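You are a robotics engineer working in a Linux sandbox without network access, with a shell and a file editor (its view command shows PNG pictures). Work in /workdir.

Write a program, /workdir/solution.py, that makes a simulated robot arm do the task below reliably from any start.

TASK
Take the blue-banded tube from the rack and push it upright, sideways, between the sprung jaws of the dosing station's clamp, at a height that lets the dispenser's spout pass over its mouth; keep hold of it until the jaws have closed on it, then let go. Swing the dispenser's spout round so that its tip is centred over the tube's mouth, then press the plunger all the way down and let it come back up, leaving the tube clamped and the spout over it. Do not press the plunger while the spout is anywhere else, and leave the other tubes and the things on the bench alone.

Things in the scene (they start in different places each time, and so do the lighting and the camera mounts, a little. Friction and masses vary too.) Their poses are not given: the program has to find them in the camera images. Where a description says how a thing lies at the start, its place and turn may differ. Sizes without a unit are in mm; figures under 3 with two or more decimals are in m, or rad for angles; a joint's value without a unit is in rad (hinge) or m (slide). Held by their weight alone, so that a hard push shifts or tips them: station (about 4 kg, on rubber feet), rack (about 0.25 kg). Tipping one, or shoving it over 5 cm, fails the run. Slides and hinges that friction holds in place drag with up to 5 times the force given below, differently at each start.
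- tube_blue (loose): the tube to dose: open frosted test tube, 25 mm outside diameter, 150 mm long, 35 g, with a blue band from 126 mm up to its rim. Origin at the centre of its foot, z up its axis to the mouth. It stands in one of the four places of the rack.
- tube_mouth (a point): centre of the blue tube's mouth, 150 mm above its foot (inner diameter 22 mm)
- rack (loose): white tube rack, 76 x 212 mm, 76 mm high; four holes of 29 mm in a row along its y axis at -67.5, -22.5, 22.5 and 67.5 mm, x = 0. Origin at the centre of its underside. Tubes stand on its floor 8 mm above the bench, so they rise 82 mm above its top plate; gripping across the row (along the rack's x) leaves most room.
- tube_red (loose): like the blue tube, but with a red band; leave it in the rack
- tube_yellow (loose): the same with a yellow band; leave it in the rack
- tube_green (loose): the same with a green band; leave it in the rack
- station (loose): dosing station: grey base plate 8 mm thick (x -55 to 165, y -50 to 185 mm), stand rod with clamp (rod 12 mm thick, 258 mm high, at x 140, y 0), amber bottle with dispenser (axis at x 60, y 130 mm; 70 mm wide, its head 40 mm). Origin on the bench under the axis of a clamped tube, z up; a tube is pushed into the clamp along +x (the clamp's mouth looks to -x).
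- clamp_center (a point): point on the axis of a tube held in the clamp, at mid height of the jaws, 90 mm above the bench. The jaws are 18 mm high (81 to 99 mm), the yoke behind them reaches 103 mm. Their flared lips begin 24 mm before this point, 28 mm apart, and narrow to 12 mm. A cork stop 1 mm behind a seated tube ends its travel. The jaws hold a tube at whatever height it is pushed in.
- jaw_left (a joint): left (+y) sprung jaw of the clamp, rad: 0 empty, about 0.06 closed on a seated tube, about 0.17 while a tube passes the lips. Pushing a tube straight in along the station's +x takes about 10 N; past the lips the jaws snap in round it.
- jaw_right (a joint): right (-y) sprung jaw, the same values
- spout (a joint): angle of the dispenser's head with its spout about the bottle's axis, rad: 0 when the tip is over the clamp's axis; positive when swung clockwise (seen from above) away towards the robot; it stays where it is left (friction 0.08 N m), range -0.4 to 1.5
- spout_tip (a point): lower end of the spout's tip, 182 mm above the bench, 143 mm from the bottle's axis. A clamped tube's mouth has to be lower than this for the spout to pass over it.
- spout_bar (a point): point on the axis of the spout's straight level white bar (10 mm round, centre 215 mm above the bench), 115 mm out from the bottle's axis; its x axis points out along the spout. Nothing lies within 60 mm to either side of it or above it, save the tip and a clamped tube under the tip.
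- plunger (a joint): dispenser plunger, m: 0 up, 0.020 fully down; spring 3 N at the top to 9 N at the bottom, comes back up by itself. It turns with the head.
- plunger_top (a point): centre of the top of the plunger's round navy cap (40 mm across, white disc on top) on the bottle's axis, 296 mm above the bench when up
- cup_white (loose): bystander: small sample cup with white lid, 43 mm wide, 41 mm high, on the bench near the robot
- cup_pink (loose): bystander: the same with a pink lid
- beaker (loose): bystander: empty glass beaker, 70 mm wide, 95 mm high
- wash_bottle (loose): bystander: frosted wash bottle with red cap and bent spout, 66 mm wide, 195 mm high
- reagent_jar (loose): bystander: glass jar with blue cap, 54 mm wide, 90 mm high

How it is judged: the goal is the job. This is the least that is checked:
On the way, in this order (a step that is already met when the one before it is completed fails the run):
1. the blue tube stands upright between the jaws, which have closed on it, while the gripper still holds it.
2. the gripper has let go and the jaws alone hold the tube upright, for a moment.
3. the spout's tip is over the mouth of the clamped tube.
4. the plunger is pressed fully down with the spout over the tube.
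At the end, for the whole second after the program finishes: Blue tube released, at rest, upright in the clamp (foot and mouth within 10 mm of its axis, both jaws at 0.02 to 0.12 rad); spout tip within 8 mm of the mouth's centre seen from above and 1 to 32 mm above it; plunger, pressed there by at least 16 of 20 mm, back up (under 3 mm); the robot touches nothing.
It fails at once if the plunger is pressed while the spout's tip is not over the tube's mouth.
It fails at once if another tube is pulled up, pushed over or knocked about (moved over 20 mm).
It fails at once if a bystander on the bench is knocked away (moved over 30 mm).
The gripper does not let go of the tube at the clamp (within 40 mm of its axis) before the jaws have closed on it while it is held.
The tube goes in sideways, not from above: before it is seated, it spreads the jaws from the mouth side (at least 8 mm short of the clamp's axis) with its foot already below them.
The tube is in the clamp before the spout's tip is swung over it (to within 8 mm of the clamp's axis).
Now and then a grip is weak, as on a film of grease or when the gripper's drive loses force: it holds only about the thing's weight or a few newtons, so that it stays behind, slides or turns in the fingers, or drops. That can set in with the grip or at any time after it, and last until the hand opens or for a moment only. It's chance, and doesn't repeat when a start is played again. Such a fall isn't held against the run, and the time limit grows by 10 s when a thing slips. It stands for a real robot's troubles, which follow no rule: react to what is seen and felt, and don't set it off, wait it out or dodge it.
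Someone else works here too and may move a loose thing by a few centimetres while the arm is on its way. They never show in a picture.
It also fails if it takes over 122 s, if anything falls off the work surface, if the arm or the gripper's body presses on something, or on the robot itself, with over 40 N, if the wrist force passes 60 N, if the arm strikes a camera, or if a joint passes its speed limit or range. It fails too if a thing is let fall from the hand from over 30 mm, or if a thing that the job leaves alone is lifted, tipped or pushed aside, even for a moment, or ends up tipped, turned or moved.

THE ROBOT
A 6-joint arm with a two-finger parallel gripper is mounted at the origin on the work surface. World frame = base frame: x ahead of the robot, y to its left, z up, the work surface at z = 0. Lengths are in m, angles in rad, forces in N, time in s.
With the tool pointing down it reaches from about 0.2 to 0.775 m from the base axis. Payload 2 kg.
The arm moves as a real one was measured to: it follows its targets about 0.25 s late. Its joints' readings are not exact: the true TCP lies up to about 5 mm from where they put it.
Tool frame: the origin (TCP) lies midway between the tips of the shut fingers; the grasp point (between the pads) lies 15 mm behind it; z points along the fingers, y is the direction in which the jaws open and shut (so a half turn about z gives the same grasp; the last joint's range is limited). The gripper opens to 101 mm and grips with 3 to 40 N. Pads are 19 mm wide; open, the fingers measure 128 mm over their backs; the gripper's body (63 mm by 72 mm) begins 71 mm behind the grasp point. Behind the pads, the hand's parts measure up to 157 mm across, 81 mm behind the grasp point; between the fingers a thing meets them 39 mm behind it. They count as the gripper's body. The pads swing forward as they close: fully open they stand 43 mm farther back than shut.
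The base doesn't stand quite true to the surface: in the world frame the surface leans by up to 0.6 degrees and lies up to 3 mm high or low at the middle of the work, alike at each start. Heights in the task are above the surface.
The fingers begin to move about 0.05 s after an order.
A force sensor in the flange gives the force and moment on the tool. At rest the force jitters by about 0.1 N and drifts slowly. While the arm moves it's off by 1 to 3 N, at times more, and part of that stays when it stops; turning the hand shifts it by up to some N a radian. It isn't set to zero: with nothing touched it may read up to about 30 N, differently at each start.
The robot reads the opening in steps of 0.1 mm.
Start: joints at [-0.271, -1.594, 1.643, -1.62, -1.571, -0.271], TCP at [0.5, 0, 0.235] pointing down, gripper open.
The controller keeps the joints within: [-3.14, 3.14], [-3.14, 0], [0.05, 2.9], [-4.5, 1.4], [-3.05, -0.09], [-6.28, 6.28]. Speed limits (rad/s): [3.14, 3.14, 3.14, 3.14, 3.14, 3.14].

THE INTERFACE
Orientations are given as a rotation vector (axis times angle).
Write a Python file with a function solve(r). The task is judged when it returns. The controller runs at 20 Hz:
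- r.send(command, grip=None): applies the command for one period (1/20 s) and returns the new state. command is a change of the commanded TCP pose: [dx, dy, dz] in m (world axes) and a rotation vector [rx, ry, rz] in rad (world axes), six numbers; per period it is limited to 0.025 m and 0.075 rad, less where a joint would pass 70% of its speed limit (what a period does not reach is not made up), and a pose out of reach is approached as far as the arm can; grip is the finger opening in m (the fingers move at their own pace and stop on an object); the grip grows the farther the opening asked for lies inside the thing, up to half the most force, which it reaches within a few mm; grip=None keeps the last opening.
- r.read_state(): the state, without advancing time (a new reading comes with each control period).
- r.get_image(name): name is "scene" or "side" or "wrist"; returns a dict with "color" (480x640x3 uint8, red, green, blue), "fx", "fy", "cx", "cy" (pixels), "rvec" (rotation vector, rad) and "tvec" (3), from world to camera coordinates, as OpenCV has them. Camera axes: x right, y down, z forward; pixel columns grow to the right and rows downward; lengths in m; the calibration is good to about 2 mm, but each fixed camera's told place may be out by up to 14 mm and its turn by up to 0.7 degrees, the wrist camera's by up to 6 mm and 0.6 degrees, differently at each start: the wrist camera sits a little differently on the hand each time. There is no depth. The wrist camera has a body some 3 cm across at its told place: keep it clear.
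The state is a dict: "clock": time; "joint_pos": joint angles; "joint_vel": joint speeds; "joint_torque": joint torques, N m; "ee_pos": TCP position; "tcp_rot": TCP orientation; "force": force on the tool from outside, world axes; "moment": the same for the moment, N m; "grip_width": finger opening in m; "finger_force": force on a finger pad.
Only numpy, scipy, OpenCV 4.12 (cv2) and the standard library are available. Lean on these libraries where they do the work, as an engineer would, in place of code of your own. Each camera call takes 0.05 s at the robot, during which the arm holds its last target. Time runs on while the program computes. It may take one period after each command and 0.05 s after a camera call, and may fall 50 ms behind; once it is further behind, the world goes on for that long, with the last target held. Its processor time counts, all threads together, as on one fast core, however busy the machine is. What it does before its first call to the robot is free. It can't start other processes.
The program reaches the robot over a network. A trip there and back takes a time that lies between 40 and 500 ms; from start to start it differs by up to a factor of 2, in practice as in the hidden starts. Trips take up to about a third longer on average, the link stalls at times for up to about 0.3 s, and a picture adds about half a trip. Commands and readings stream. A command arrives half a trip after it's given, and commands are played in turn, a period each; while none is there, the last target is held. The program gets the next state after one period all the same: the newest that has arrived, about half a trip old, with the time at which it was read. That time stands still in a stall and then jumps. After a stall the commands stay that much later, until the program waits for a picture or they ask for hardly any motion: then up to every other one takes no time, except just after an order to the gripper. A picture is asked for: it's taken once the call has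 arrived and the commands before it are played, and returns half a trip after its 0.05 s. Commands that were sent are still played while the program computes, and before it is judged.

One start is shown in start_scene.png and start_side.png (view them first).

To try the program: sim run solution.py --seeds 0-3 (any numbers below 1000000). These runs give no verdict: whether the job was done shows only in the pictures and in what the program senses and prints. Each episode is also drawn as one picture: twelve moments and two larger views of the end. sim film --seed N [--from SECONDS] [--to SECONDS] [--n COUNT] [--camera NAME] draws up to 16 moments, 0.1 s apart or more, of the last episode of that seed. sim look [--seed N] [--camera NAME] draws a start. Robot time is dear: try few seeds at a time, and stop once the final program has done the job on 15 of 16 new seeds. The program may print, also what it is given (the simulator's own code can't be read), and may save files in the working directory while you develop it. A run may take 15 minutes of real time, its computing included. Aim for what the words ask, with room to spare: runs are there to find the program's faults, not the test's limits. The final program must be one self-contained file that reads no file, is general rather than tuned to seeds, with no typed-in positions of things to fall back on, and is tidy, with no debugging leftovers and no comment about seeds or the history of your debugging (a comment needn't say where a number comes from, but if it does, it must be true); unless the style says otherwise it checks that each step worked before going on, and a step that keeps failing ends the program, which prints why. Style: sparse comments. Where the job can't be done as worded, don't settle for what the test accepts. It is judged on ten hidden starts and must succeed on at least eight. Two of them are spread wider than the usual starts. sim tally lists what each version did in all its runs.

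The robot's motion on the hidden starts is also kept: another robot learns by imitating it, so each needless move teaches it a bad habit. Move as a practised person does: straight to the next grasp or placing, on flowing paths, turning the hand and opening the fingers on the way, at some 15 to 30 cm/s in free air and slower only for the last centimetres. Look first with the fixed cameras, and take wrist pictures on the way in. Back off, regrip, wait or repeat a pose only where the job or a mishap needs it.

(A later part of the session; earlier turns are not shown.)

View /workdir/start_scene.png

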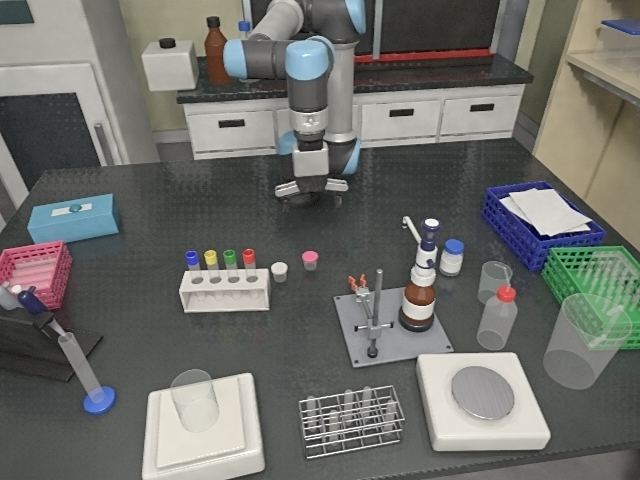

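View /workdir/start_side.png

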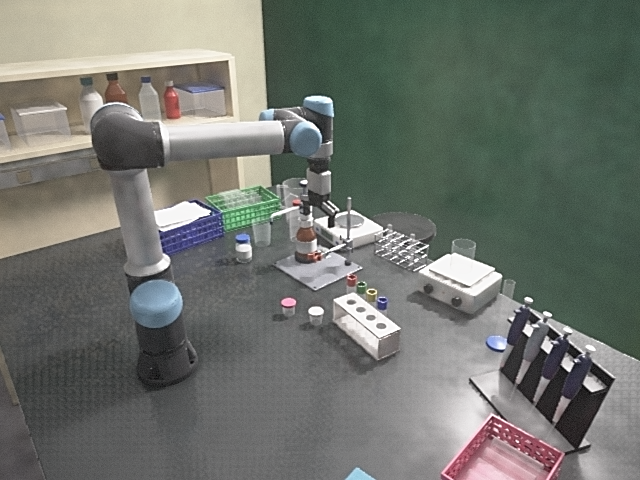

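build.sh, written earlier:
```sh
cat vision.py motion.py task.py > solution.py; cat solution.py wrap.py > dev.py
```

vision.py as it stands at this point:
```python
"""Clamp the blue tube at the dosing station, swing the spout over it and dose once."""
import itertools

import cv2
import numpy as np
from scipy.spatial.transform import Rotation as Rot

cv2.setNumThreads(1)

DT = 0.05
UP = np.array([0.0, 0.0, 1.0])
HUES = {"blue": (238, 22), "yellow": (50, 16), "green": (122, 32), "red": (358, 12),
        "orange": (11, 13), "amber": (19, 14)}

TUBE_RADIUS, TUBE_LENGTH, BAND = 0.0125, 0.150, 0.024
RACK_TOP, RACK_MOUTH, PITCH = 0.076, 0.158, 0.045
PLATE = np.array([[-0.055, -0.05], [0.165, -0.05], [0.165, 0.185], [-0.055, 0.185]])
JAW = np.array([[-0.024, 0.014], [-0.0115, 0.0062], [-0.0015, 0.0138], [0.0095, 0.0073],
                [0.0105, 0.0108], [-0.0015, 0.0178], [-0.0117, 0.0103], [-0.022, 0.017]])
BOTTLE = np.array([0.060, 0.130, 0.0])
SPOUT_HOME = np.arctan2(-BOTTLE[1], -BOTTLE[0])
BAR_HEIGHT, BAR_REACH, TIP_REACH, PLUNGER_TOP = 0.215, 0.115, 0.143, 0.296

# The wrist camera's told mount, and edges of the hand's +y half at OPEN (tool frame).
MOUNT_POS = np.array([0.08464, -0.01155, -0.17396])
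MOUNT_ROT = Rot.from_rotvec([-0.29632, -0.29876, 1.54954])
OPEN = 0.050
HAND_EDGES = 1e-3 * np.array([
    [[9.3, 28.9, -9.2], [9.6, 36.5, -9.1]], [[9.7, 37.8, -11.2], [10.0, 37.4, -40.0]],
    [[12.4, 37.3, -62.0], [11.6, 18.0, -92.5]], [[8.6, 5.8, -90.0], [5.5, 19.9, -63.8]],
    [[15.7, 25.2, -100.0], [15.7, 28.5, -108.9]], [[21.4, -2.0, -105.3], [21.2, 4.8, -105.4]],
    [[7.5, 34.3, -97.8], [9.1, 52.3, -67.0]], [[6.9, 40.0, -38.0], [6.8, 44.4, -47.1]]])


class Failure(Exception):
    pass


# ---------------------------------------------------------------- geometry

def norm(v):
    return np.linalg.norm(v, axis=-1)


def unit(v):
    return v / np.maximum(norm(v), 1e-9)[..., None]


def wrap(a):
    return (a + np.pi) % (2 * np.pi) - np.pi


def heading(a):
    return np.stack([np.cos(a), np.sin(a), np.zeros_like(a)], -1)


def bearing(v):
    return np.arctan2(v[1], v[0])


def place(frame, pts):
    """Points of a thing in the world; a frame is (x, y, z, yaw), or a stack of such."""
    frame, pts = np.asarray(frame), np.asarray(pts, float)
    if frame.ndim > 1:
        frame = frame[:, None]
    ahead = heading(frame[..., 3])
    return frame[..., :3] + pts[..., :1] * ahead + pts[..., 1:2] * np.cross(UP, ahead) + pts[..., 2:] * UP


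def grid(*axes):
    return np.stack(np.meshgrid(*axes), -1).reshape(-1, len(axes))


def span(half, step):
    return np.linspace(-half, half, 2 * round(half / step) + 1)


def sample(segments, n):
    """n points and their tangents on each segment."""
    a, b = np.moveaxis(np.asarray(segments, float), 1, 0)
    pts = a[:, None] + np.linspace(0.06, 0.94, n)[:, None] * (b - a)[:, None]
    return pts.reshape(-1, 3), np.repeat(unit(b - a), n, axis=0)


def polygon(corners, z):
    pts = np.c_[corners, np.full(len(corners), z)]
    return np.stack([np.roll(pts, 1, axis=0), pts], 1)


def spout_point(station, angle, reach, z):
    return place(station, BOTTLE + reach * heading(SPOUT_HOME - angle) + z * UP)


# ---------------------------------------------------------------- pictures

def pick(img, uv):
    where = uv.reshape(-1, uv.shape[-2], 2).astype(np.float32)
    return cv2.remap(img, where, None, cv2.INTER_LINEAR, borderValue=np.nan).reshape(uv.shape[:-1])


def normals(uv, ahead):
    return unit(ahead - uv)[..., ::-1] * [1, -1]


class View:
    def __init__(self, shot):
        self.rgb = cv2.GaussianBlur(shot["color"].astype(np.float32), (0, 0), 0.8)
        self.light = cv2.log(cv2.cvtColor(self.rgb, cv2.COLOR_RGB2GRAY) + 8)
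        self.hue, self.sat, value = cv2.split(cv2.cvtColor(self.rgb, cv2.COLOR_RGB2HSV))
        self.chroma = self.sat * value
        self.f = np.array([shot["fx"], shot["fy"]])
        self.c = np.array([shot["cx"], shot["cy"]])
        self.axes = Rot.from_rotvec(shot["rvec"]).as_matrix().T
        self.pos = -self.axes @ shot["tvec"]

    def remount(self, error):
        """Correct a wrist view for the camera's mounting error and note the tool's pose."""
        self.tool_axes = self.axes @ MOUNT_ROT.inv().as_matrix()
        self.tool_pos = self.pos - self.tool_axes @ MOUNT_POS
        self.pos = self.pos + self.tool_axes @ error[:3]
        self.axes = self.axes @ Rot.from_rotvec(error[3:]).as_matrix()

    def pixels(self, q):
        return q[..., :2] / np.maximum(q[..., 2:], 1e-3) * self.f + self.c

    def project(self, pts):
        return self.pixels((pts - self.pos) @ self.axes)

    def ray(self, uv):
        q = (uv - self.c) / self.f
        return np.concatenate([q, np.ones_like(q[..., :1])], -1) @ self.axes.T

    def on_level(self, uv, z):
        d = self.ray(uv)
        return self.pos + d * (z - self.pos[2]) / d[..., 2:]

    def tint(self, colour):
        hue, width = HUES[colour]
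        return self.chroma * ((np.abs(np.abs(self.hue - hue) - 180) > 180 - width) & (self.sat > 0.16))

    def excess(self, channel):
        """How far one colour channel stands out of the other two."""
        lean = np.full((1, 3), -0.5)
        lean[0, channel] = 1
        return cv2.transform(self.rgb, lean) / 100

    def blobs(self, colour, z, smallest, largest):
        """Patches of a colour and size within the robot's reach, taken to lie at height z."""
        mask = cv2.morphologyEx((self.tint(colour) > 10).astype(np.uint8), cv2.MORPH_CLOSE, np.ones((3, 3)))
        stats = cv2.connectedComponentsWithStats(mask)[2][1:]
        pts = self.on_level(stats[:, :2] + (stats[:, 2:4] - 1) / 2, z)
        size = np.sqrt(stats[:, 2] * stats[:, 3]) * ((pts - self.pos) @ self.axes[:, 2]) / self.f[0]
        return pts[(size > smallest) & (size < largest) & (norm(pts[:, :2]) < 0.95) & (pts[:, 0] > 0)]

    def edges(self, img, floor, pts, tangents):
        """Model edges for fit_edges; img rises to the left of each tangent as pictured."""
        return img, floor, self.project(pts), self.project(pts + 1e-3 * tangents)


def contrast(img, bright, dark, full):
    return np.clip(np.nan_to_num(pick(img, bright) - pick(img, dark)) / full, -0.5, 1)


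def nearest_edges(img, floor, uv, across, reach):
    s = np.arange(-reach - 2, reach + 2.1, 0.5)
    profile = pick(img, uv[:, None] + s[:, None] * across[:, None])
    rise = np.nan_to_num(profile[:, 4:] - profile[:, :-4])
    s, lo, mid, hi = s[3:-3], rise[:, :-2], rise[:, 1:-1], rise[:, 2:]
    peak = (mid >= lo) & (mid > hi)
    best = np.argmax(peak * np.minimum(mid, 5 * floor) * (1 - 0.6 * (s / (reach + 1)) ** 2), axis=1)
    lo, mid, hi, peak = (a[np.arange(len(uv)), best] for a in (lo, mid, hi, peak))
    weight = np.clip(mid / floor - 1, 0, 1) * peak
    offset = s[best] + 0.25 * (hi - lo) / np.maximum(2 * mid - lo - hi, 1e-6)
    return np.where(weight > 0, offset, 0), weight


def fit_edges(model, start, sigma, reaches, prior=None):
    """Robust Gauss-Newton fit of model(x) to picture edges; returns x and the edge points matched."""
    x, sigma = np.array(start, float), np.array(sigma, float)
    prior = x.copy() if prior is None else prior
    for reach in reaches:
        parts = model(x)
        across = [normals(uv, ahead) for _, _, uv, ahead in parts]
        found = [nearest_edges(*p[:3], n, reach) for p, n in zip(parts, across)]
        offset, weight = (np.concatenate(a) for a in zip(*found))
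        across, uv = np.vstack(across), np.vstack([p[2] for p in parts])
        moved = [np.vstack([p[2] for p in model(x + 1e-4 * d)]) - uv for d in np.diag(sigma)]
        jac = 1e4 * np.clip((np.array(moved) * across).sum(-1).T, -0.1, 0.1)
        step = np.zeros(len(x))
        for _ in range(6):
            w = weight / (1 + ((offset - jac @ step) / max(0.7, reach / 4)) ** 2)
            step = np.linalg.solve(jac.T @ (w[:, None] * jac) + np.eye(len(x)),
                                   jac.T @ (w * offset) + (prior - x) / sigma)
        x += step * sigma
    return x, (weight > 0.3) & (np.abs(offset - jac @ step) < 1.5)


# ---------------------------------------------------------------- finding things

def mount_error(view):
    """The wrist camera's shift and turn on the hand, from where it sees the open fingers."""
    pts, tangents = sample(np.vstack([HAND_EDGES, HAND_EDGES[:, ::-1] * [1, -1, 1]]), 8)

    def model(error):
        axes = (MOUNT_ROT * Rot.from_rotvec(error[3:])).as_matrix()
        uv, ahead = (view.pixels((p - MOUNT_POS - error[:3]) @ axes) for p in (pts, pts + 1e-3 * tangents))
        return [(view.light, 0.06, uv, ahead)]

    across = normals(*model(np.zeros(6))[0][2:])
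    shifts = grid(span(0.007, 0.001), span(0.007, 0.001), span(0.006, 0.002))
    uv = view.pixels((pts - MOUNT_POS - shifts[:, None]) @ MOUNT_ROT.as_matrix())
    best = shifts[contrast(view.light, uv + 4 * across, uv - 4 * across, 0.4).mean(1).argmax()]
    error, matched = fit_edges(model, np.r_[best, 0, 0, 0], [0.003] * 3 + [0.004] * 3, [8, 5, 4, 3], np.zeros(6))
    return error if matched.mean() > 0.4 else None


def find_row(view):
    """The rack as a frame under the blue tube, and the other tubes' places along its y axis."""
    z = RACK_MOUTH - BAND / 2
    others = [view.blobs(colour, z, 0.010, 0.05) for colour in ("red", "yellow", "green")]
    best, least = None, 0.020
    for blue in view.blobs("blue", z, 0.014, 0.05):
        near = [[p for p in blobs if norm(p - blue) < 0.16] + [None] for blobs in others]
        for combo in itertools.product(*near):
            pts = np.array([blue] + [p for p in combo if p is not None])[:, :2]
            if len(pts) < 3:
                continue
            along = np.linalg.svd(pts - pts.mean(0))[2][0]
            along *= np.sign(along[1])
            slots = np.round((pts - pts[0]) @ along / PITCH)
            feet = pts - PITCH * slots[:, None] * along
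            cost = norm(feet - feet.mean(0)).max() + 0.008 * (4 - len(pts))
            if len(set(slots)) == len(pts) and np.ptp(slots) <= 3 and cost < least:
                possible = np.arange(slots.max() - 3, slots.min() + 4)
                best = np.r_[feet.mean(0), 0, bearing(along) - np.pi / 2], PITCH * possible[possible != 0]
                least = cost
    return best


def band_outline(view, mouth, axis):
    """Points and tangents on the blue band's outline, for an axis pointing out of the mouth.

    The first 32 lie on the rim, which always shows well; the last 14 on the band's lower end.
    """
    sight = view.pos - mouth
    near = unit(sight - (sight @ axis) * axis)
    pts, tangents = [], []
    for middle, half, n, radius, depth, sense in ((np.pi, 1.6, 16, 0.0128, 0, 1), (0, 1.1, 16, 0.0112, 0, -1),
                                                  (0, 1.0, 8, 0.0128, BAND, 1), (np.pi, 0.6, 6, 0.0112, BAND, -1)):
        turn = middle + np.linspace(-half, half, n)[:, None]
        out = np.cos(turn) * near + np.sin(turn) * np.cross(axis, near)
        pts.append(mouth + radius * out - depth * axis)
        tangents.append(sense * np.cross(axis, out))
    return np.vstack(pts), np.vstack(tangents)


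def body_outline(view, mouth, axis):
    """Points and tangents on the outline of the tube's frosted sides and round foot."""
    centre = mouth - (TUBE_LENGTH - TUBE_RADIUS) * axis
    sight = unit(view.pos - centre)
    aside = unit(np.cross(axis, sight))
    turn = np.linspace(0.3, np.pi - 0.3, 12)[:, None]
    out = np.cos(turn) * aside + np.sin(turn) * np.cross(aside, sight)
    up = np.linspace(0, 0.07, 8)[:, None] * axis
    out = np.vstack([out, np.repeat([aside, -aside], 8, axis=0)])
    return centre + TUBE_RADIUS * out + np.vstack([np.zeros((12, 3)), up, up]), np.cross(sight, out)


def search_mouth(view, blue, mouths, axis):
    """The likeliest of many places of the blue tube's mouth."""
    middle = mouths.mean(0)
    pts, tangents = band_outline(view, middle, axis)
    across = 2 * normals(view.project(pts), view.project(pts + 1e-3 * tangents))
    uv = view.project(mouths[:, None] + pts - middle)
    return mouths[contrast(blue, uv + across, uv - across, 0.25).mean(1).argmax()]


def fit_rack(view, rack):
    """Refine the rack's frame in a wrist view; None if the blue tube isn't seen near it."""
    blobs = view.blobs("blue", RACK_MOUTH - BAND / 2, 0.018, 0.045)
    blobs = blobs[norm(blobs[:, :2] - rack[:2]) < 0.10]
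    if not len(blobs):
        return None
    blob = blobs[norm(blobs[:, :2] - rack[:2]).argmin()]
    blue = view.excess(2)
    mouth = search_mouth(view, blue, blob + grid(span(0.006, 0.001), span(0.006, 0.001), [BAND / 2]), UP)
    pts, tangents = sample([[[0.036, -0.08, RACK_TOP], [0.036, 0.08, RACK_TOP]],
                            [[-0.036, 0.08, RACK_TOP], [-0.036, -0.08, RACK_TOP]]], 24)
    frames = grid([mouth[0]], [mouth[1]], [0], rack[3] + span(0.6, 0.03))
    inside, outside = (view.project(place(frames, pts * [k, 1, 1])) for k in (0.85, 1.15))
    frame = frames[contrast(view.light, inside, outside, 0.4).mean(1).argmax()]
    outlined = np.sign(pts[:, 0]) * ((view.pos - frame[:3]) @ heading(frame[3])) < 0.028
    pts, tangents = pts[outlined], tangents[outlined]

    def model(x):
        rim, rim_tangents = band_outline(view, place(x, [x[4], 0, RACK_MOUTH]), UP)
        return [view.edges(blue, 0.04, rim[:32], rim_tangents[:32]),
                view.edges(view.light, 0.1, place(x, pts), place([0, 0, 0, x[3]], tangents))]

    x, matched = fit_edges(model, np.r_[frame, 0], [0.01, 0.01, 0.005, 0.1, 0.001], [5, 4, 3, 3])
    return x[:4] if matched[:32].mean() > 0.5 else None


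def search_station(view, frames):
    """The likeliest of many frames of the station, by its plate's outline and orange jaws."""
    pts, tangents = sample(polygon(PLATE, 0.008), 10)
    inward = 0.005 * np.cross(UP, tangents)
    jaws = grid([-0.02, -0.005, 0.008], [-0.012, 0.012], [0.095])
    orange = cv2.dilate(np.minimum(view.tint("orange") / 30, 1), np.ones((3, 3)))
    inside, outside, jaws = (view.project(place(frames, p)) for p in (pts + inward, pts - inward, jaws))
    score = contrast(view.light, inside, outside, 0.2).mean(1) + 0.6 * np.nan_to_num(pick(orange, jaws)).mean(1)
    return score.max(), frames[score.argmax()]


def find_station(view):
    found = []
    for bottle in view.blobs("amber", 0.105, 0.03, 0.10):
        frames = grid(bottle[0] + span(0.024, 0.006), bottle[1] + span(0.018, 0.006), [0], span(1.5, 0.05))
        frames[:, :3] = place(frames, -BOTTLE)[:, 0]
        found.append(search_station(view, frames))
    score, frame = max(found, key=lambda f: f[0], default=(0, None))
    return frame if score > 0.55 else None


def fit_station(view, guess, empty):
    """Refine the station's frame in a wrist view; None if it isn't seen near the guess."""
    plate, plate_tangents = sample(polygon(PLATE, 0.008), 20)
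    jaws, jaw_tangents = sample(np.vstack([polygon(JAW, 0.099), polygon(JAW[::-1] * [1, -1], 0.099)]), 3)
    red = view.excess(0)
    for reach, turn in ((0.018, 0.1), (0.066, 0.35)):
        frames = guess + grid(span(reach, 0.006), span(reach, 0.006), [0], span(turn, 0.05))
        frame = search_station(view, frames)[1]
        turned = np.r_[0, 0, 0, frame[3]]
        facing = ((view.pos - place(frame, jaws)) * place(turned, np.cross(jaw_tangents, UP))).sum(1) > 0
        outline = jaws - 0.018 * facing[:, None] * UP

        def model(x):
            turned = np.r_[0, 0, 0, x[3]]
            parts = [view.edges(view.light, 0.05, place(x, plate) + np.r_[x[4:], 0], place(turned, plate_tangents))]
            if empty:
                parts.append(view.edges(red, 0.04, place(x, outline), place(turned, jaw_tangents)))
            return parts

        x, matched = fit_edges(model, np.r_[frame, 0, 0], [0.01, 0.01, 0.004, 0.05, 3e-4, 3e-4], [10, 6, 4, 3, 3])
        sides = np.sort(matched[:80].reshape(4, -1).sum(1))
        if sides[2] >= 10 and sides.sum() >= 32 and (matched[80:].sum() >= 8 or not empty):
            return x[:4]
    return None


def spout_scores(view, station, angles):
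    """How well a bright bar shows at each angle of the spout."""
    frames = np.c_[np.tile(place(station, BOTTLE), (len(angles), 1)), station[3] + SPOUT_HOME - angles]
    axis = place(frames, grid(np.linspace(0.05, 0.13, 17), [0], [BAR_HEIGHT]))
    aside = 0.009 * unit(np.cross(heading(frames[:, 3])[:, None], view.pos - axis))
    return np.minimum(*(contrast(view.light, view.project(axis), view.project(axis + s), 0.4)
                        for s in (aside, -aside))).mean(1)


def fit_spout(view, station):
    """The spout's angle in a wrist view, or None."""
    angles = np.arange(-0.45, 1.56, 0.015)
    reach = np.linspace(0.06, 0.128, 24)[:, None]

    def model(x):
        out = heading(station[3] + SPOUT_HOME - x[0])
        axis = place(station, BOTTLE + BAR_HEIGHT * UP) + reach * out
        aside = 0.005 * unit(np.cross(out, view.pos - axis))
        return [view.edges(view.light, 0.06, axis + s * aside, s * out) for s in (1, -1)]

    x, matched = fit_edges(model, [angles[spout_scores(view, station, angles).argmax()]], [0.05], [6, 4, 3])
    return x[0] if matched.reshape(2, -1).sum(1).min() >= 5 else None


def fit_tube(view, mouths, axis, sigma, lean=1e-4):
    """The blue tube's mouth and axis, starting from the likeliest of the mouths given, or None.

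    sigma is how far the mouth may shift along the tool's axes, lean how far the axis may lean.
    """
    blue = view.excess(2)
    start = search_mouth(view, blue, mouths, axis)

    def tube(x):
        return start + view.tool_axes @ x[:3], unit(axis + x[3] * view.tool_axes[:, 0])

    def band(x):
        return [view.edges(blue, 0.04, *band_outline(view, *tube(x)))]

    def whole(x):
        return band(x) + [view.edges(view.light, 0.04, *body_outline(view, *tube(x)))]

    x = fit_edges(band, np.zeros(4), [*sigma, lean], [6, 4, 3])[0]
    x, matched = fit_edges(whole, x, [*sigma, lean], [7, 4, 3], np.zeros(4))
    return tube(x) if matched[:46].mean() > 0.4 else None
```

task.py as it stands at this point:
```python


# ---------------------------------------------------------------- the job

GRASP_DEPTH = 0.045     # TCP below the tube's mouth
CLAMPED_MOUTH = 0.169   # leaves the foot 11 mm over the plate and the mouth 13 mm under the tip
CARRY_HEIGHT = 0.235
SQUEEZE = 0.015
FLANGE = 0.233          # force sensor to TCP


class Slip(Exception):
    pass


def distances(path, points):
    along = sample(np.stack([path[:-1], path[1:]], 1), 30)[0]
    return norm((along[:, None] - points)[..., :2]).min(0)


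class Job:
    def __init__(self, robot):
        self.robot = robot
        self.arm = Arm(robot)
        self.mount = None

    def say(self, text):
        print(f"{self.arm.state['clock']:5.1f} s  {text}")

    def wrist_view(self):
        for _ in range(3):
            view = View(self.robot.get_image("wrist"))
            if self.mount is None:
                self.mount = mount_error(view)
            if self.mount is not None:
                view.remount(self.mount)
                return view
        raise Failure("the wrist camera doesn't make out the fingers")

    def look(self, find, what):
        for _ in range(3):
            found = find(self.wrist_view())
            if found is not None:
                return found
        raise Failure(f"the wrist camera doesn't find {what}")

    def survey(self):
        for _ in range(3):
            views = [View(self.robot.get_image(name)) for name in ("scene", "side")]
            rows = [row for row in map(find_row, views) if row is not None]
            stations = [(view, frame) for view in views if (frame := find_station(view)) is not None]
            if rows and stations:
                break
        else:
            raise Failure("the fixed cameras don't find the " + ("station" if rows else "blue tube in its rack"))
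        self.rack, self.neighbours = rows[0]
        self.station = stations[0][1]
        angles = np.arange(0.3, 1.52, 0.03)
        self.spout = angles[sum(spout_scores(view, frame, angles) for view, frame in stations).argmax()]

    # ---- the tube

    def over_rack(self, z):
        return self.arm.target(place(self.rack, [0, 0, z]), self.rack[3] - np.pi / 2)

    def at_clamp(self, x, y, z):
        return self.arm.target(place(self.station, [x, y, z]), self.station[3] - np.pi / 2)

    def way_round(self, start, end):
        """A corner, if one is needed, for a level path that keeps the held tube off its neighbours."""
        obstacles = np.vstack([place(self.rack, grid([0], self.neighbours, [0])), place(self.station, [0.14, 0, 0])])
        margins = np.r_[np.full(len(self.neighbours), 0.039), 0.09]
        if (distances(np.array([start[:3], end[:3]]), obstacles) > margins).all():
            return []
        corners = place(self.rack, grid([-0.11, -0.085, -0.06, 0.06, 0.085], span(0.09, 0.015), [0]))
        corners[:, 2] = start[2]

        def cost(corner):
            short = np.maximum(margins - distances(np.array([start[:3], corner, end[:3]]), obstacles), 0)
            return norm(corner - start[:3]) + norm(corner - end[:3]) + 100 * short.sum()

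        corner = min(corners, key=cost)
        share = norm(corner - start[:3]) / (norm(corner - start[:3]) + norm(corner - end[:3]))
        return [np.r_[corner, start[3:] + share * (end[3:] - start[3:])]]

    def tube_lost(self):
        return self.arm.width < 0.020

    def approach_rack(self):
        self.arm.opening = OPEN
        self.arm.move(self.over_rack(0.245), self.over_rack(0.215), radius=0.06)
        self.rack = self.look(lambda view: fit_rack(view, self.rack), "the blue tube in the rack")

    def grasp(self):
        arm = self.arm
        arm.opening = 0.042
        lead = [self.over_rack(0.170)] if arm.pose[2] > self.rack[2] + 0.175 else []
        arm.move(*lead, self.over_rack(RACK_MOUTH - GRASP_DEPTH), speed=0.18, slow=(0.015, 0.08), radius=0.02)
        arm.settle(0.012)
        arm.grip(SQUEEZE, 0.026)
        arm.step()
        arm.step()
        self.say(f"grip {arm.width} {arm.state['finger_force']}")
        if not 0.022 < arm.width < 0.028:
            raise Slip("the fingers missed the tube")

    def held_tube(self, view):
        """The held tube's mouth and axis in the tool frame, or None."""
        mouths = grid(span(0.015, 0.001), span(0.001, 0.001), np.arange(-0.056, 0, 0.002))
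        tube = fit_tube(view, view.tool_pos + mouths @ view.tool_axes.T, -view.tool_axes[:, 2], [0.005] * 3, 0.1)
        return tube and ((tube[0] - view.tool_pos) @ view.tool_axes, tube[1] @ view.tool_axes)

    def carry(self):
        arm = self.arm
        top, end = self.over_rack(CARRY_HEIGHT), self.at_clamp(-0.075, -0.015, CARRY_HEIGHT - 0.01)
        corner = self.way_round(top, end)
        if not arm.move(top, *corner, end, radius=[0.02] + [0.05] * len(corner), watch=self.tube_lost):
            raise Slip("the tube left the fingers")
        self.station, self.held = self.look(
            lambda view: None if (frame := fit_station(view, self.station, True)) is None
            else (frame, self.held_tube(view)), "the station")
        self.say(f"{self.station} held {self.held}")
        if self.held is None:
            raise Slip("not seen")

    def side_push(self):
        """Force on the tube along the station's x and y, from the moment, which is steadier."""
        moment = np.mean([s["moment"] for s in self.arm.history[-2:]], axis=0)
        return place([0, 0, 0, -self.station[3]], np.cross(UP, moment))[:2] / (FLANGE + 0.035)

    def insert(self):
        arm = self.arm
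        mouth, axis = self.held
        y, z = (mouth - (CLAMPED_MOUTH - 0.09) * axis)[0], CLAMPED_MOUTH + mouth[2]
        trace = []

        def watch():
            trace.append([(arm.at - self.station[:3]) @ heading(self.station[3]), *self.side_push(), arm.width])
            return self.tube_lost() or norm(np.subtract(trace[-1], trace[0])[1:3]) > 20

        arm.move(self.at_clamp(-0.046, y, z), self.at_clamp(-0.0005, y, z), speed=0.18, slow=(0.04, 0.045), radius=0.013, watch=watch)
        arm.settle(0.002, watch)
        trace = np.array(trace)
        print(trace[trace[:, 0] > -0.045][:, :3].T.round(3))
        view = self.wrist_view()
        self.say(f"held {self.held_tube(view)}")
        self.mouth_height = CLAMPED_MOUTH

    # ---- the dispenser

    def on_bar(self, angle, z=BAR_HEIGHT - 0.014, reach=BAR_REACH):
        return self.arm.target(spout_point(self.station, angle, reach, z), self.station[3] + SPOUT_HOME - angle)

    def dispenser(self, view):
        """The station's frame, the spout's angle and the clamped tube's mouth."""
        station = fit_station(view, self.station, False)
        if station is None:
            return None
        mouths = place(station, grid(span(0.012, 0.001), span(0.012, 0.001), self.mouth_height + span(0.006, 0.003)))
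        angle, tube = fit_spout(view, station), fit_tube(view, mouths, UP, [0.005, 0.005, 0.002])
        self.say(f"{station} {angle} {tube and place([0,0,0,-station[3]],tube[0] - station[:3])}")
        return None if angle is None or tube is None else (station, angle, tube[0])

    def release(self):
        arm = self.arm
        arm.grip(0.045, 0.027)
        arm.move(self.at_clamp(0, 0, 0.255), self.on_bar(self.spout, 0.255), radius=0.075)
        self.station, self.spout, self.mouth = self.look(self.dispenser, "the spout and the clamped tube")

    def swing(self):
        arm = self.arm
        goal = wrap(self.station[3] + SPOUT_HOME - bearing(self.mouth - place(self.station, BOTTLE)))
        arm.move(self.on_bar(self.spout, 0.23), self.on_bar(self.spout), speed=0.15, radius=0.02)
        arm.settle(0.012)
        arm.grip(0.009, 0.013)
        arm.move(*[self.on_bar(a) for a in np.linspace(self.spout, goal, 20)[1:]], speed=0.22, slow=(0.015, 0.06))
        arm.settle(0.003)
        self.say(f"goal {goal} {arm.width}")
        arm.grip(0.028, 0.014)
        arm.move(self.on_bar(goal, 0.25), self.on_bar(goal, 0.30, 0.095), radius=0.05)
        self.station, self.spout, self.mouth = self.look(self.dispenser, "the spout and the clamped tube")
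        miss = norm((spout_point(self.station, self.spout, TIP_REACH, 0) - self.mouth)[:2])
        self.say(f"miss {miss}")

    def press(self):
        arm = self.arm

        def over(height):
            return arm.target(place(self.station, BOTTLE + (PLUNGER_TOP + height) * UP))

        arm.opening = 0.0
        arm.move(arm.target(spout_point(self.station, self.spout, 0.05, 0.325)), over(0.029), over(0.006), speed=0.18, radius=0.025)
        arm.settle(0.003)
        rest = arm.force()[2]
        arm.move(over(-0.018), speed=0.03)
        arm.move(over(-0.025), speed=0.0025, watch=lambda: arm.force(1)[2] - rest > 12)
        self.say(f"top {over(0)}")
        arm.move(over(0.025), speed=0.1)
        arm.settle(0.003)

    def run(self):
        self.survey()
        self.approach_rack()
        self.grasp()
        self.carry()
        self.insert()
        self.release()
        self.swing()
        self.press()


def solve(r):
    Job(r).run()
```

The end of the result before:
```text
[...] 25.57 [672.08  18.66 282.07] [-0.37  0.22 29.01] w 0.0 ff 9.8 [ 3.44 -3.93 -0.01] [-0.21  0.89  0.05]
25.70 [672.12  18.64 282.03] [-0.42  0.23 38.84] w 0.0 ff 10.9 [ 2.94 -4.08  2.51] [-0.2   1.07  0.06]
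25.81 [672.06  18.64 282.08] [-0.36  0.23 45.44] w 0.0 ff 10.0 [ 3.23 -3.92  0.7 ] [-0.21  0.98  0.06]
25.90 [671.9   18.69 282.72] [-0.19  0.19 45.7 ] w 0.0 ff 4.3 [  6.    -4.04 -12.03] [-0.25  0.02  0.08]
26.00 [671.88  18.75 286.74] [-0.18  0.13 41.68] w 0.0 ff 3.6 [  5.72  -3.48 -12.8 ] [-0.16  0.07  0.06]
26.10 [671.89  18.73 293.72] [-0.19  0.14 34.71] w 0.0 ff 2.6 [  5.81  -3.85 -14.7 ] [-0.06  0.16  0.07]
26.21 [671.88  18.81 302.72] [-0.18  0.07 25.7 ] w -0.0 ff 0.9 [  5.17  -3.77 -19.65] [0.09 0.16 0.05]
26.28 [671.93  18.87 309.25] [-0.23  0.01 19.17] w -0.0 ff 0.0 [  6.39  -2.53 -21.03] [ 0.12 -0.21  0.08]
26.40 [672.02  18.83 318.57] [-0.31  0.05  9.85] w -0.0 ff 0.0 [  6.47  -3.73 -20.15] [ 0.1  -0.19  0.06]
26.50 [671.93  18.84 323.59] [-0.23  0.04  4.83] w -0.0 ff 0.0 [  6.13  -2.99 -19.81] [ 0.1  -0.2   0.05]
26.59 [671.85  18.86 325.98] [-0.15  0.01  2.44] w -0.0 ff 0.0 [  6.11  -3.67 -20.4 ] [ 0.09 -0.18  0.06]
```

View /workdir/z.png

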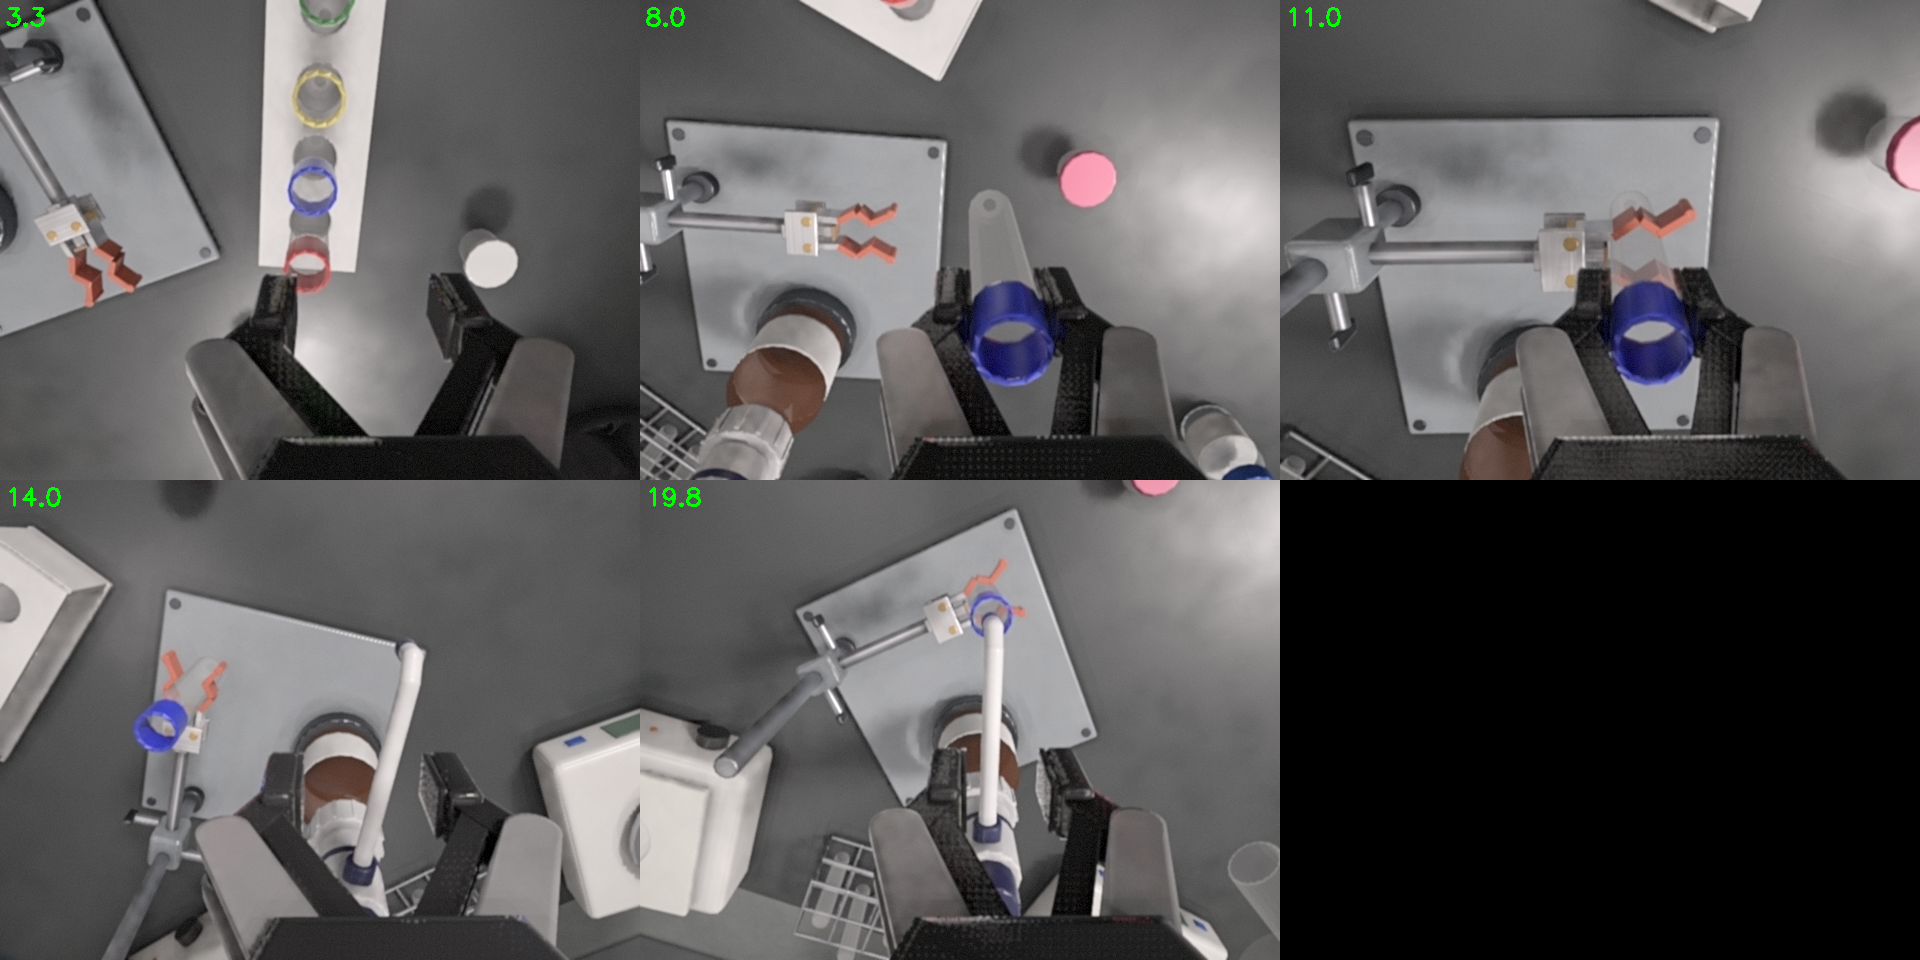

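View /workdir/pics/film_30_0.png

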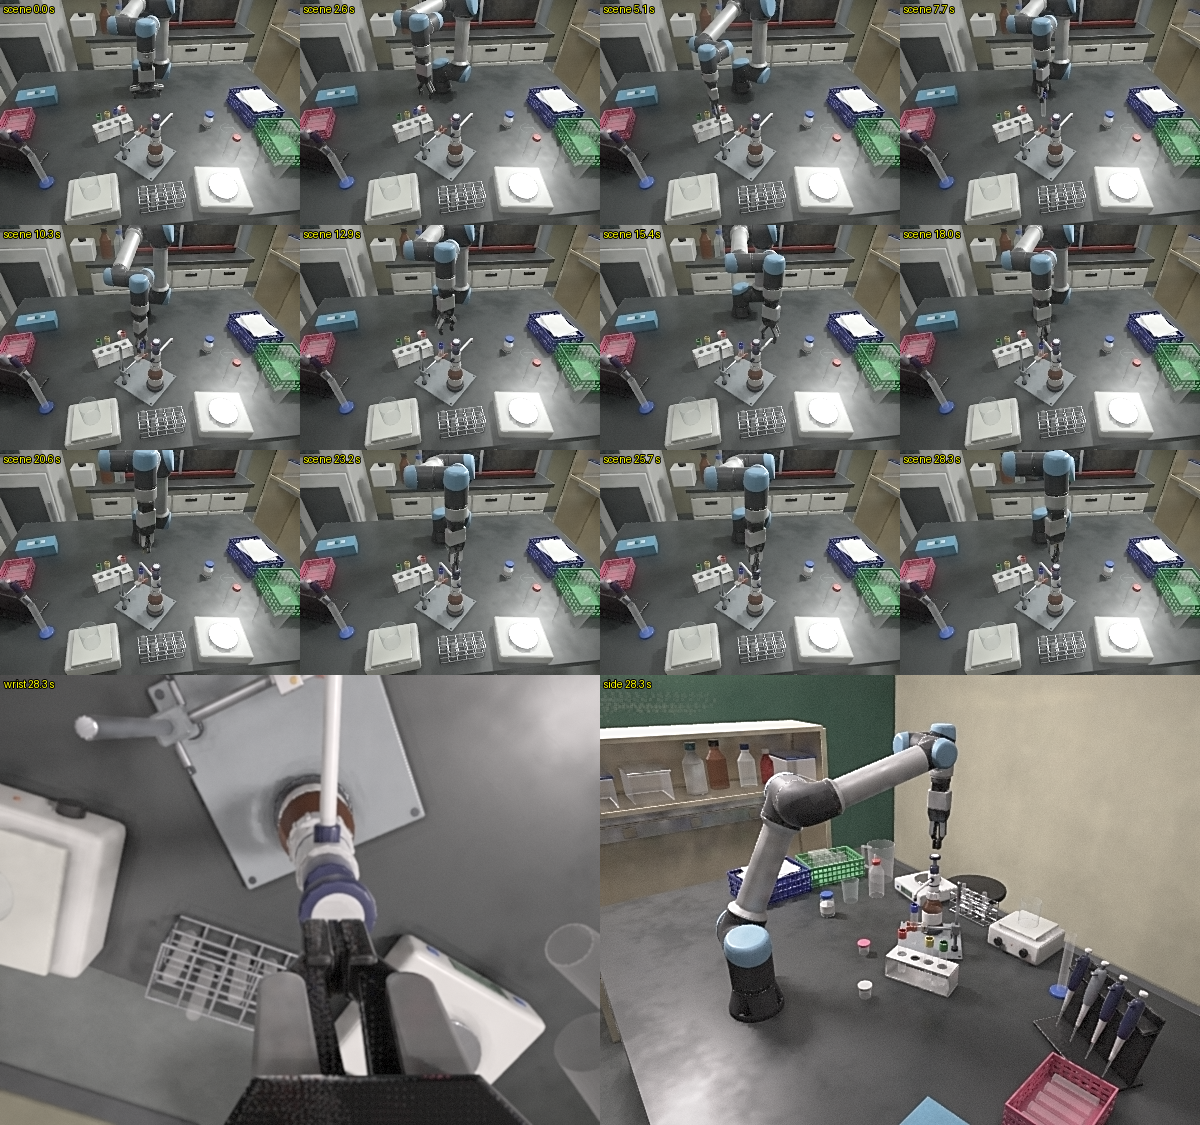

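```bash
cd /workdir; python3 - <<'E'
s=open('vision.py').read()
s=s.replace("[0.01, 0.01, 0.004, 0.05, 3e-4, 3e-4], [10, 6, 4, 3, 3])","[0.01, 0.01, 0.004 if empty else 0.0002, 0.05, 3e-4, 3e-4], [10, 6, 4, 3, 3])")
open('vision.py','w').write(s)
s=open('task.py').read()
a=s.index("    def insert(self)");b=s.index("    # ---- the dispenser")
s=s[:a]+'''    def insert(self):
        arm = self.arm
        mouth, axis = self.held
        y, z = (mouth - (CLAMPED_MOUTH - 0.09) * axis)[0], CLAMPED_MOUTH + mouth[2]
        trace = []

        def watch():
            trace.append([(arm.at - self.station[:3]) @ heading(self.station[3]), *self.side_push(), arm.width])
            return self.tube_lost() or norm(np.subtract(trace[-1], trace[0])[1:3]) > 20

        arm.move(self.at_clamp(-0.046, y, z), self.at_clamp(-0.0005, y, z), speed=0.18, slow=(0.04, 0.045), radius=0.013, watch=watch)
        arm.settle(0.002, watch)
        trace = np.array(trace)
        t=trace[trace[:, 0] > -0.04];t[:,1:3]-=t[0,1:3]
        self.say(f"push min {t[:,1].min():.1f} at {t[t[:,1].argmin(),0]:.4f} end {t[-1]} lat {abs(t[:,2]).max():.1f} ff {min(s['finger_force'] for s in arm.history[-50:]):.1f}")
        view = self.wrist_view()
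        self.say(f"held {self.held_tube(view)}")
        self.mouth_height = CLAMPED_MOUTH

'''+s[b:]
a=s.index("    def swing(self)");b=s.index("    def run(self)")
s=s[:a]+'''    def swing(self):
        """Take the bar loosely between the fingers and lead it round."""
        arm = self.arm
        goal = 0.0
        for _ in range(3):
            arm.opening = 0.032
            arm.move(self.on_bar(self.spout, 0.235), self.on_bar(self.spout), speed=0.18, radius=0.02)
            arm.settle(0.015)
            arm.grip(0.011, 0.020)
            lead = 0.007 * np.sign(goal - self.spout)
            arm.move(*map(self.on_bar, np.linspace(self.spout, goal + lead, 20)[1:]), speed=0.22, slow=(0.015, 0.06))
            arm.settle(0.004)
            arm.opening = 0.028
            arm.move(self.on_bar(goal, 0.25), self.on_bar(goal, 0.30, 0.095), radius=0.05, start=(0.003, 0.03))
            self.station, self.spout, mouth = self.look(self.dispenser, "the spout and the clamped tube")
            miss = norm((spout_point(self.station, self.spout, TIP_REACH, 0) - mouth)[:2])
            self.say(f"the tip is {1000 * miss:.1f} mm from the mouth's centre")
            if miss < 0.0045:
                return
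            goal = wrap(self.station[3] + SPOUT_HOME - bearing(mouth - place(self.station, BOTTLE)))
        raise Failure("the spout's tip doesn't come over the tube's mouth")

    def press(self):
        arm = self.arm
        top = place(self.station, BOTTLE + PLUNGER_TOP * UP)

        def over(height):
            return arm.target(top + height * UP)

        def touches(since):
            """Heights at which the fingers have felt the cap."""
            return [s["ee_pos"][2] for s in arm.history[since:] if s["finger_force"] > free + 0.6]

        arm.opening = 0.0
        arm.move(arm.target(spout_point(self.station, self.spout, 0.05, 0.325)), over(0.029), over(0.004),
                 speed=0.18, radius=0.025)
        arm.settle(0.005)
        rest, free, mark = arm.force(4)[2], arm.state["finger_force"], len(arm.history)
        arm.move(over(-0.016), speed=0.035)
        arm.settle(watch=lambda: touches(mark))
        if not touches(mark):
            raise Failure("the fingers don't feel the plunger")
        self.say(f"contact {max(touches(mark)) - top[2]}")
        top[2] = max(touches(mark)) + 0.001
        arm.move(over(-0.020), speed=0.035)
        bottomed = not arm.move(over(-0.026), speed=0.003, watch=lambda: arm.force(2)[2] - rest > 12)
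        depth, mark = top[2] - arm.at[2], len(arm.history)
        arm.move(over(0.025), speed=0.15, start=(0.025, 0.07))
        arm.settle(0.004)
        self.say(f"depth {depth} back {top[2] - max(touches(mark))}")
        if not bottomed or depth < 0.017:
            raise Failure("the plunger didn't go all the way down")
        if top[2] - max(touches(mark), default=0) > 0.008:
            raise Failure("the plunger didn't follow the fingers back up")

'''+s[b:]
s=s.replace('self.station, self.spout, self.mouth = self.look','self.station, self.spout, _ = self.look')
s=s.replace('''        self.rack = self.look(lambda view: fit_rack(view, self.rack), "the blue tube in the rack")
''','''        old=self.rack
        self.rack = self.look(lambda view: fit_rack(view, self.rack), "the blue tube in the rack")
        self.say(f"rack {self.rack} {self.rack-old}")
''')
open('task.py','w').write(s)
E
sh build.sh; sim run dev.py --seeds 2-9 | grep -v drawn
```

```text
seed 2: ran (26.54 s, 0.3 s of it while the program computed)
  peaks (forces smoothed over 0.04 s; joint_speed as a share of its limit): {'wrist_N': 5.75, 'joint_speed': 0.44}; upsets: ['station was moved 19 mm at 8.7 s']
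  printed:
      3.1 s  rack [ 0.4146 -0.2541  0.0062 -0.2786] [ 0.0055 -0.0111  0.0062 -0.0042]
      5.4 s  grip 0.024321 17.395449578762054
      7.5 s  [ 0.5159 -0.0396  0.009  -0.6369] held (array([-0.0001,  0.0004, -0.0468]), array([-0.0211,  0.    , -0.9998]))
     10.2 s  push min -3.0 at -0.0022 end [-0.0022 -2.9641  3.1142  0.0242] lat 3.1 ff 17.7
     10.2 s  held (array([-0.0004,  0.0005, -0.0459]), array([ 0.0188,  0.    , -0.9998]))
     13.1 s  [ 0.5294 -0.0456  0.0089 -0.6385] 1.2360050583538034 None
     13.1 s  [ 0.5299 -0.0456  0.0089 -0.6353] 1.2193606621073896 [-0.0104 -0.0025  0.1629]
     18.3 s  [ 0.5313 -0.0492  0.0088 -0.6346] 0.044007788634439916 [-0.0114 -0.0042  0.1626]
     18.3 s  the tip is 9.2 mm from the mouth's centre
     21.5 s  [ 0.5313 -0.0491  0.0087 -0.6346] 0.052475610105921965 [-0.0115 -0.004   0.1621]
     21.5 s  the tip is 8.9 mm from the mouth's centre
     24.6 s  [ 0.5313 -0.0491  0.0086 -0.6346] 0.05725316573350887 [-0.0114 -0.004   0.162 ]
     24.6 s  the tip is 8.8 mm from the mouth's centre
    Traceback (most recent call last):
      File "/workdir/dev.py", line 747, in solve
        try: _solve(s)
             ~~~~~~^^^
      File "/workdir/dev.py", line 732, in solve
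        Job(r).run()
        ~~~~~~~~~~^^
      File "/workdir/dev.py", line 727, in run
        self.swing()
        ~~~~~~~~~~^^
      File "/workdir/dev.py", line 685, in swing
        raise Failure("the spout's tip doesn't come over the tube's mouth")
    program.Failure: the spout's tip doesn't come over the tube's mouth
    
    tag 1.7828
seed 3: ran (10.22 s, 0.47 s of it while the program computed)
  peaks (forces smoothed over 0.04 s; joint_speed as a share of its limit): {'wrist_N': 6.57, 'joint_speed': 0.25}; upsets: ['station was moved 25 mm at 1.7 s']
  printed:
      3.2 s  rack [ 0.4769 -0.2891  0.0063 -0.483 ] [0.0036 0.0007 0.0063 0.0053]
      5.4 s  grip 0.024321 17.42165744304657
     in solve
        Job(r).run()
        ~~~~~~~~~~^^
      File "/workdir/dev.py", line 724, in run
        self.carry()
        ~~~~~~~~~~^^
      File "/workdir/dev.py", line 613, in carry
        self.station, self.held = self.look(
                                  ~~~~~~~~~^
            lambda view: None if (frame := fit_station(view, self.station, True)) is None
            ^^^^^^^^^^^^^^^^^^^^^^^^^^^^^^^^^^^^^^^^^^^^^^^^^^^^^^^^^^^^^^^^^^^^^^^^^^^^^
            else (frame, self.held_tube(view)), "the station")
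            ^^^^^^^^^^^^^^^^^^^^^^^^^^^^^^^^^^^^^^^^^^^^^^^^^^
      File "/workdir/dev.py", line 537, in look
        raise Failure(f"the wrist camera doesn't find {what}")
    program.Failure: the wrist camera doesn't find the station
    
    tag 1.7912
seed 4: ran (25.55 s, 0.25 s of it while the program computed)
  peaks (forces smoothed over 0.04 s; joint_speed as a share of its limit): {'wrist_N': 20.86, 'joint_speed': 0.44}
  printed:
      3.3 s  rack [ 0.6254 -0.3588  0.0084  0.0652] [0.0242 0.0087 0.0084 0.0139]
      5.7 s  grip 0.0242 17.906315624713898
      8.7 s  [ 0.503   0.1081  0.0085 -0.0365] held (array([ 0.0009,  0.0004, -0.0463]), array([-0.0154,  0.    , -0.9999]))
     11.4 s  push min -7.8 at -0.0174 end [-0.0022  3.3675 -0.0642  0.0242] lat 0.2 ff 17.7
     11.4 s  held (array([ 0.0006,  0.0006, -0.0453]), array([-0.0107,  0.    , -0.9999]))
     14.1 s  [ 0.5027  0.1076  0.0084 -0.0318] 0.9097868915711793 [-0.0002  0.0008  0.1716]
     18.6 s  [ 0.5035  0.1076  0.0083 -0.0334] 0.009680128459128742 [-0.001   0.0018  0.1685]
     18.6 s  the tip is 1.1 mm from the mouth's centre
     21.1 s  contact -0.0039837256838568535
     24.0 s  depth 0.020675139943113374 back 0.0017565150769463522
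    tag 1.7642
seed 5: ran (27.16 s, 0.19 s of it while the program computed)
  peaks (forces smoothed over 0.04 s; joint_speed as a share of its limit): {'wrist_N': 23.07, 'joint_speed': 0.43}
  printed:
      3.1 s  rack [ 0.4258 -0.2068  0.0066 -0.0185] [ 0.0161  0.0115  0.0066 -0.0025]
      6.0 s  grip 0.024321 17.247359454631805
      8.0 s  [ 0.5703  0.0397  0.0083 -0.1387] held (array([ 0.0011,  0.0005, -0.0461]), array([-0.0126,  0.    , -0.9999]))
     11.0 s  push min -7.9 at -0.0172 end [-0.0022  2.9211 -0.1876  0.0242] lat 0.4 ff 17.7
     11.0 s  held (array([ 0.0013,  0.0005, -0.0461]), array([ 0.0024,  0.    , -1.    ]))
     14.1 s  [ 0.5693  0.039   0.0082 -0.1394] 0.9528074410439039 [ 0.0031 -0.0014  0.1639]
     19.3 s  [ 0.5706  0.0394  0.0081 -0.1391] 0.015607842565541154 [-0.0017  0.0019  0.1662]
     19.3 s  the tip is 0.8 mm from the mouth's centre
     22.4 s  contact -0.003653127508990217
     25.4 s  depth 0.020250181590515337 back 0.002421500392503495
    tag 1.7691
seed 6: ran (24.8 s, 0.18 s of it while the program computed)
  peaks (forces smoothed over 0.04 s; joint_speed as a share of its limit): {'wrist_N': 19.83, 'joint_speed': 0.41}
  printed:
      3.3 s  rack [ 0.6195 -0.3239  0.0078 -0.454 ] [ 0.0033  0.0036  0.0078 -0.011 ]
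      5.7 s  grip 0.0242 17.732074856758118
      8.0 s  [0.5743 0.0044 0.0093 0.2051] held (array([ 0.0013,  0.0003, -0.0474]), array([-0.0108,  0.    , -0.9999]))
     10.6 s  push min -8.9 at -0.0175 end [-0.002   2.941  -0.0217  0.0242] lat 0.5 ff 17.7
     10.6 s  held (array([ 0.001 ,  0.0004, -0.0465]), array([-0.0101,  0.    , -0.9999]))
     13.3 s  [0.5733 0.003  0.0093 0.2068] 0.8587795841246079 [0.0026 0.0005 0.1654]
     17.7 s  [0.5747 0.0041 0.0091 0.2044] 0.014104423041282822 [-0.001   0.0024  0.1684]
     17.7 s  the tip is 1.6 mm from the mouth's centre
     20.4 s  contact -0.004217960376457275
     23.2 s  depth 0.020589542243018844 back 0.0009893084934988194
    tag 1.7960
seed 7: ran (25.85 s, 0.16 s of it while the program computed)
  peaks (forces smoothed over 0.04 s; joint_speed as a share of its limit): {'wrist_N': 21.17, 'joint_speed': 0.44}
  printed:
      2.7 s  rack [ 0.6023 -0.1945  0.0069  0.267 ] [ 0.0186 -0.0057  0.0069  0.0112]
      5.1 s  grip 0.0242 17.761341333389282
      7.2 s  [ 0.5546  0.0522  0.0071 -0.2317] held (array([ 0.0013,  0.0001, -0.0473]), array([-0.0101,  0.    , -0.9999]))
     10.1 s  push min -8.7 at -0.0163 end [-0.0023  2.7868 -0.5798  0.0242] lat 2.6 ff 17.7
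     10.1 s  held (array([ 0.0007,  0.0002, -0.046 ]), array([ 0.0246,  0.    , -0.9997]))
     13.2 s  [ 0.5547  0.0518  0.0071 -0.2325] 1.27569742092836 [ 0.0015 -0.0017  0.1663]
     18.4 s  [ 0.5541  0.0523  0.007  -0.2293] -0.00020325018613624222 [-0.0004  0.0011  0.1657]
     18.4 s  the tip is 1.0 mm from the mouth's centre
     21.2 s  contact -0.0020032166493806347
     24.2 s  depth 0.020819005466644613 back 0.0019671344577508187
    tag 1.7476
seed 8: ran (17.26 s, 0.23 s of it while the program computed)
  peaks (forces smoothed over 0.04 s; joint_speed as a share of its limit): {'wrist_N': 7.9, 'joint_speed': 0.43}; upsets: ['station was moved 16 mm at 9.8 s']
  printed:
      3.3 s  rack [ 0.5444 -0.3398  0.0073 -0.1811] [-0.0092  0.0026  0.0073  0.0245]
      5.8 s  grip 0.0242 17.753502130508423
      8.4 s  [0.5718 0.0698 0.0078 0.289 ] held (array([-0.0011,  0.0008, -0.0452]), array([-0.0227, -0.    , -0.9997]))
     11.2 s  push min -11.8 at -0.0204 end [-0.0018 -5.2962  3.834   0.0242] lat 3.8 ff 17.6
     11.2 s  held (array([-0.0009,  0.0007, -0.0448]), array([-0.005,  0.   , -1.   ]))
     14.4 s  [0.5802 0.0848 0.0077 0.2869] 1.304901253129527 None
     14.4 s  [0.5807 0.0847 0.0077 0.2898] 1.307562833033598 None
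     14.4 s  [0.5807 0.0848 0.0077 0.2895] 1.3071803932782733 None
    Traceback (most recent call last):
      File "/workdir/dev.py", line 747, in solve
        try: _solve(s)
             ~~~~~~^^^
      File "/workdir/dev.py", line 732, in solve
        Job(r).run()
        ~~~~~~~~~~^^
      File "/workdir/dev.py", line 726, in run
        self.release()
        ~~~~~~~~~~~~^^
      File "/workdir/dev.py", line 663, in release
        self.station, self.spout, _ = self.look(self.dispenser, "the spout and the clamped tube")
                                      ~~~~~~~~~^^^^^^^^^^^^^^^^^^^^^^^^^^^^^^^^^^^^^^^^^^^^^^^^^^
      File "/workdir/dev.py", line 537, in look
        raise Failure(f"the wrist camera doesn't find {what}")
    program.Failure: the wrist camera doesn't find the spout and the clamped tube
    
    tag 1.7482
seed 9: ran (25.05 s, 0.12 s of it while the program computed)
  peaks (forces smoothed over 0.04 s; joint_speed as a share of its limit): {'wrist_N': 23.82, 'joint_speed': 0.44}; upsets: ['station was moved 22 mm at 8.9 s']
  printed:
      2.9 s  rack [ 0.5714 -0.2539  0.0052 -0.1187] [ 0.0142 -0.0037  0.0052 -0.0112]
      5.2 s  grip 0.024321 17.487714886665344
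      7.5 s  [ 0.5121  0.0674  0.0065 -0.1427] held (array([ 0.0004,  0.0004, -0.0481]), array([-0.0187,  0.    , -0.9998]))
     10.0 s  push min -18.9 at -0.0127 end [ -0.0127 -18.9111  -4.2565   0.0243] lat 4.3 ff 17.7
     10.0 s  held (array([-0.002 ,  0.0002, -0.0462]), array([-0.0564,  0.    , -0.9984]))
     13.1 s  [ 0.5004  0.0569  0.0065 -0.1233] 1.2067371975021297 [ 0.0024 -0.002   0.1665]
     18.0 s  [ 0.5026  0.055   0.0064 -0.1209] 0.037316414586811175 [-0.0007  0.0021  0.171 ]
     18.0 s  the tip is 4.1 mm from the mouth's centre
     20.6 s  contact -0.0015002855053813935
     23.5 s  depth 0.020798827608835835 back 0.003729778515951354
    tag 1.7679
8 run
```

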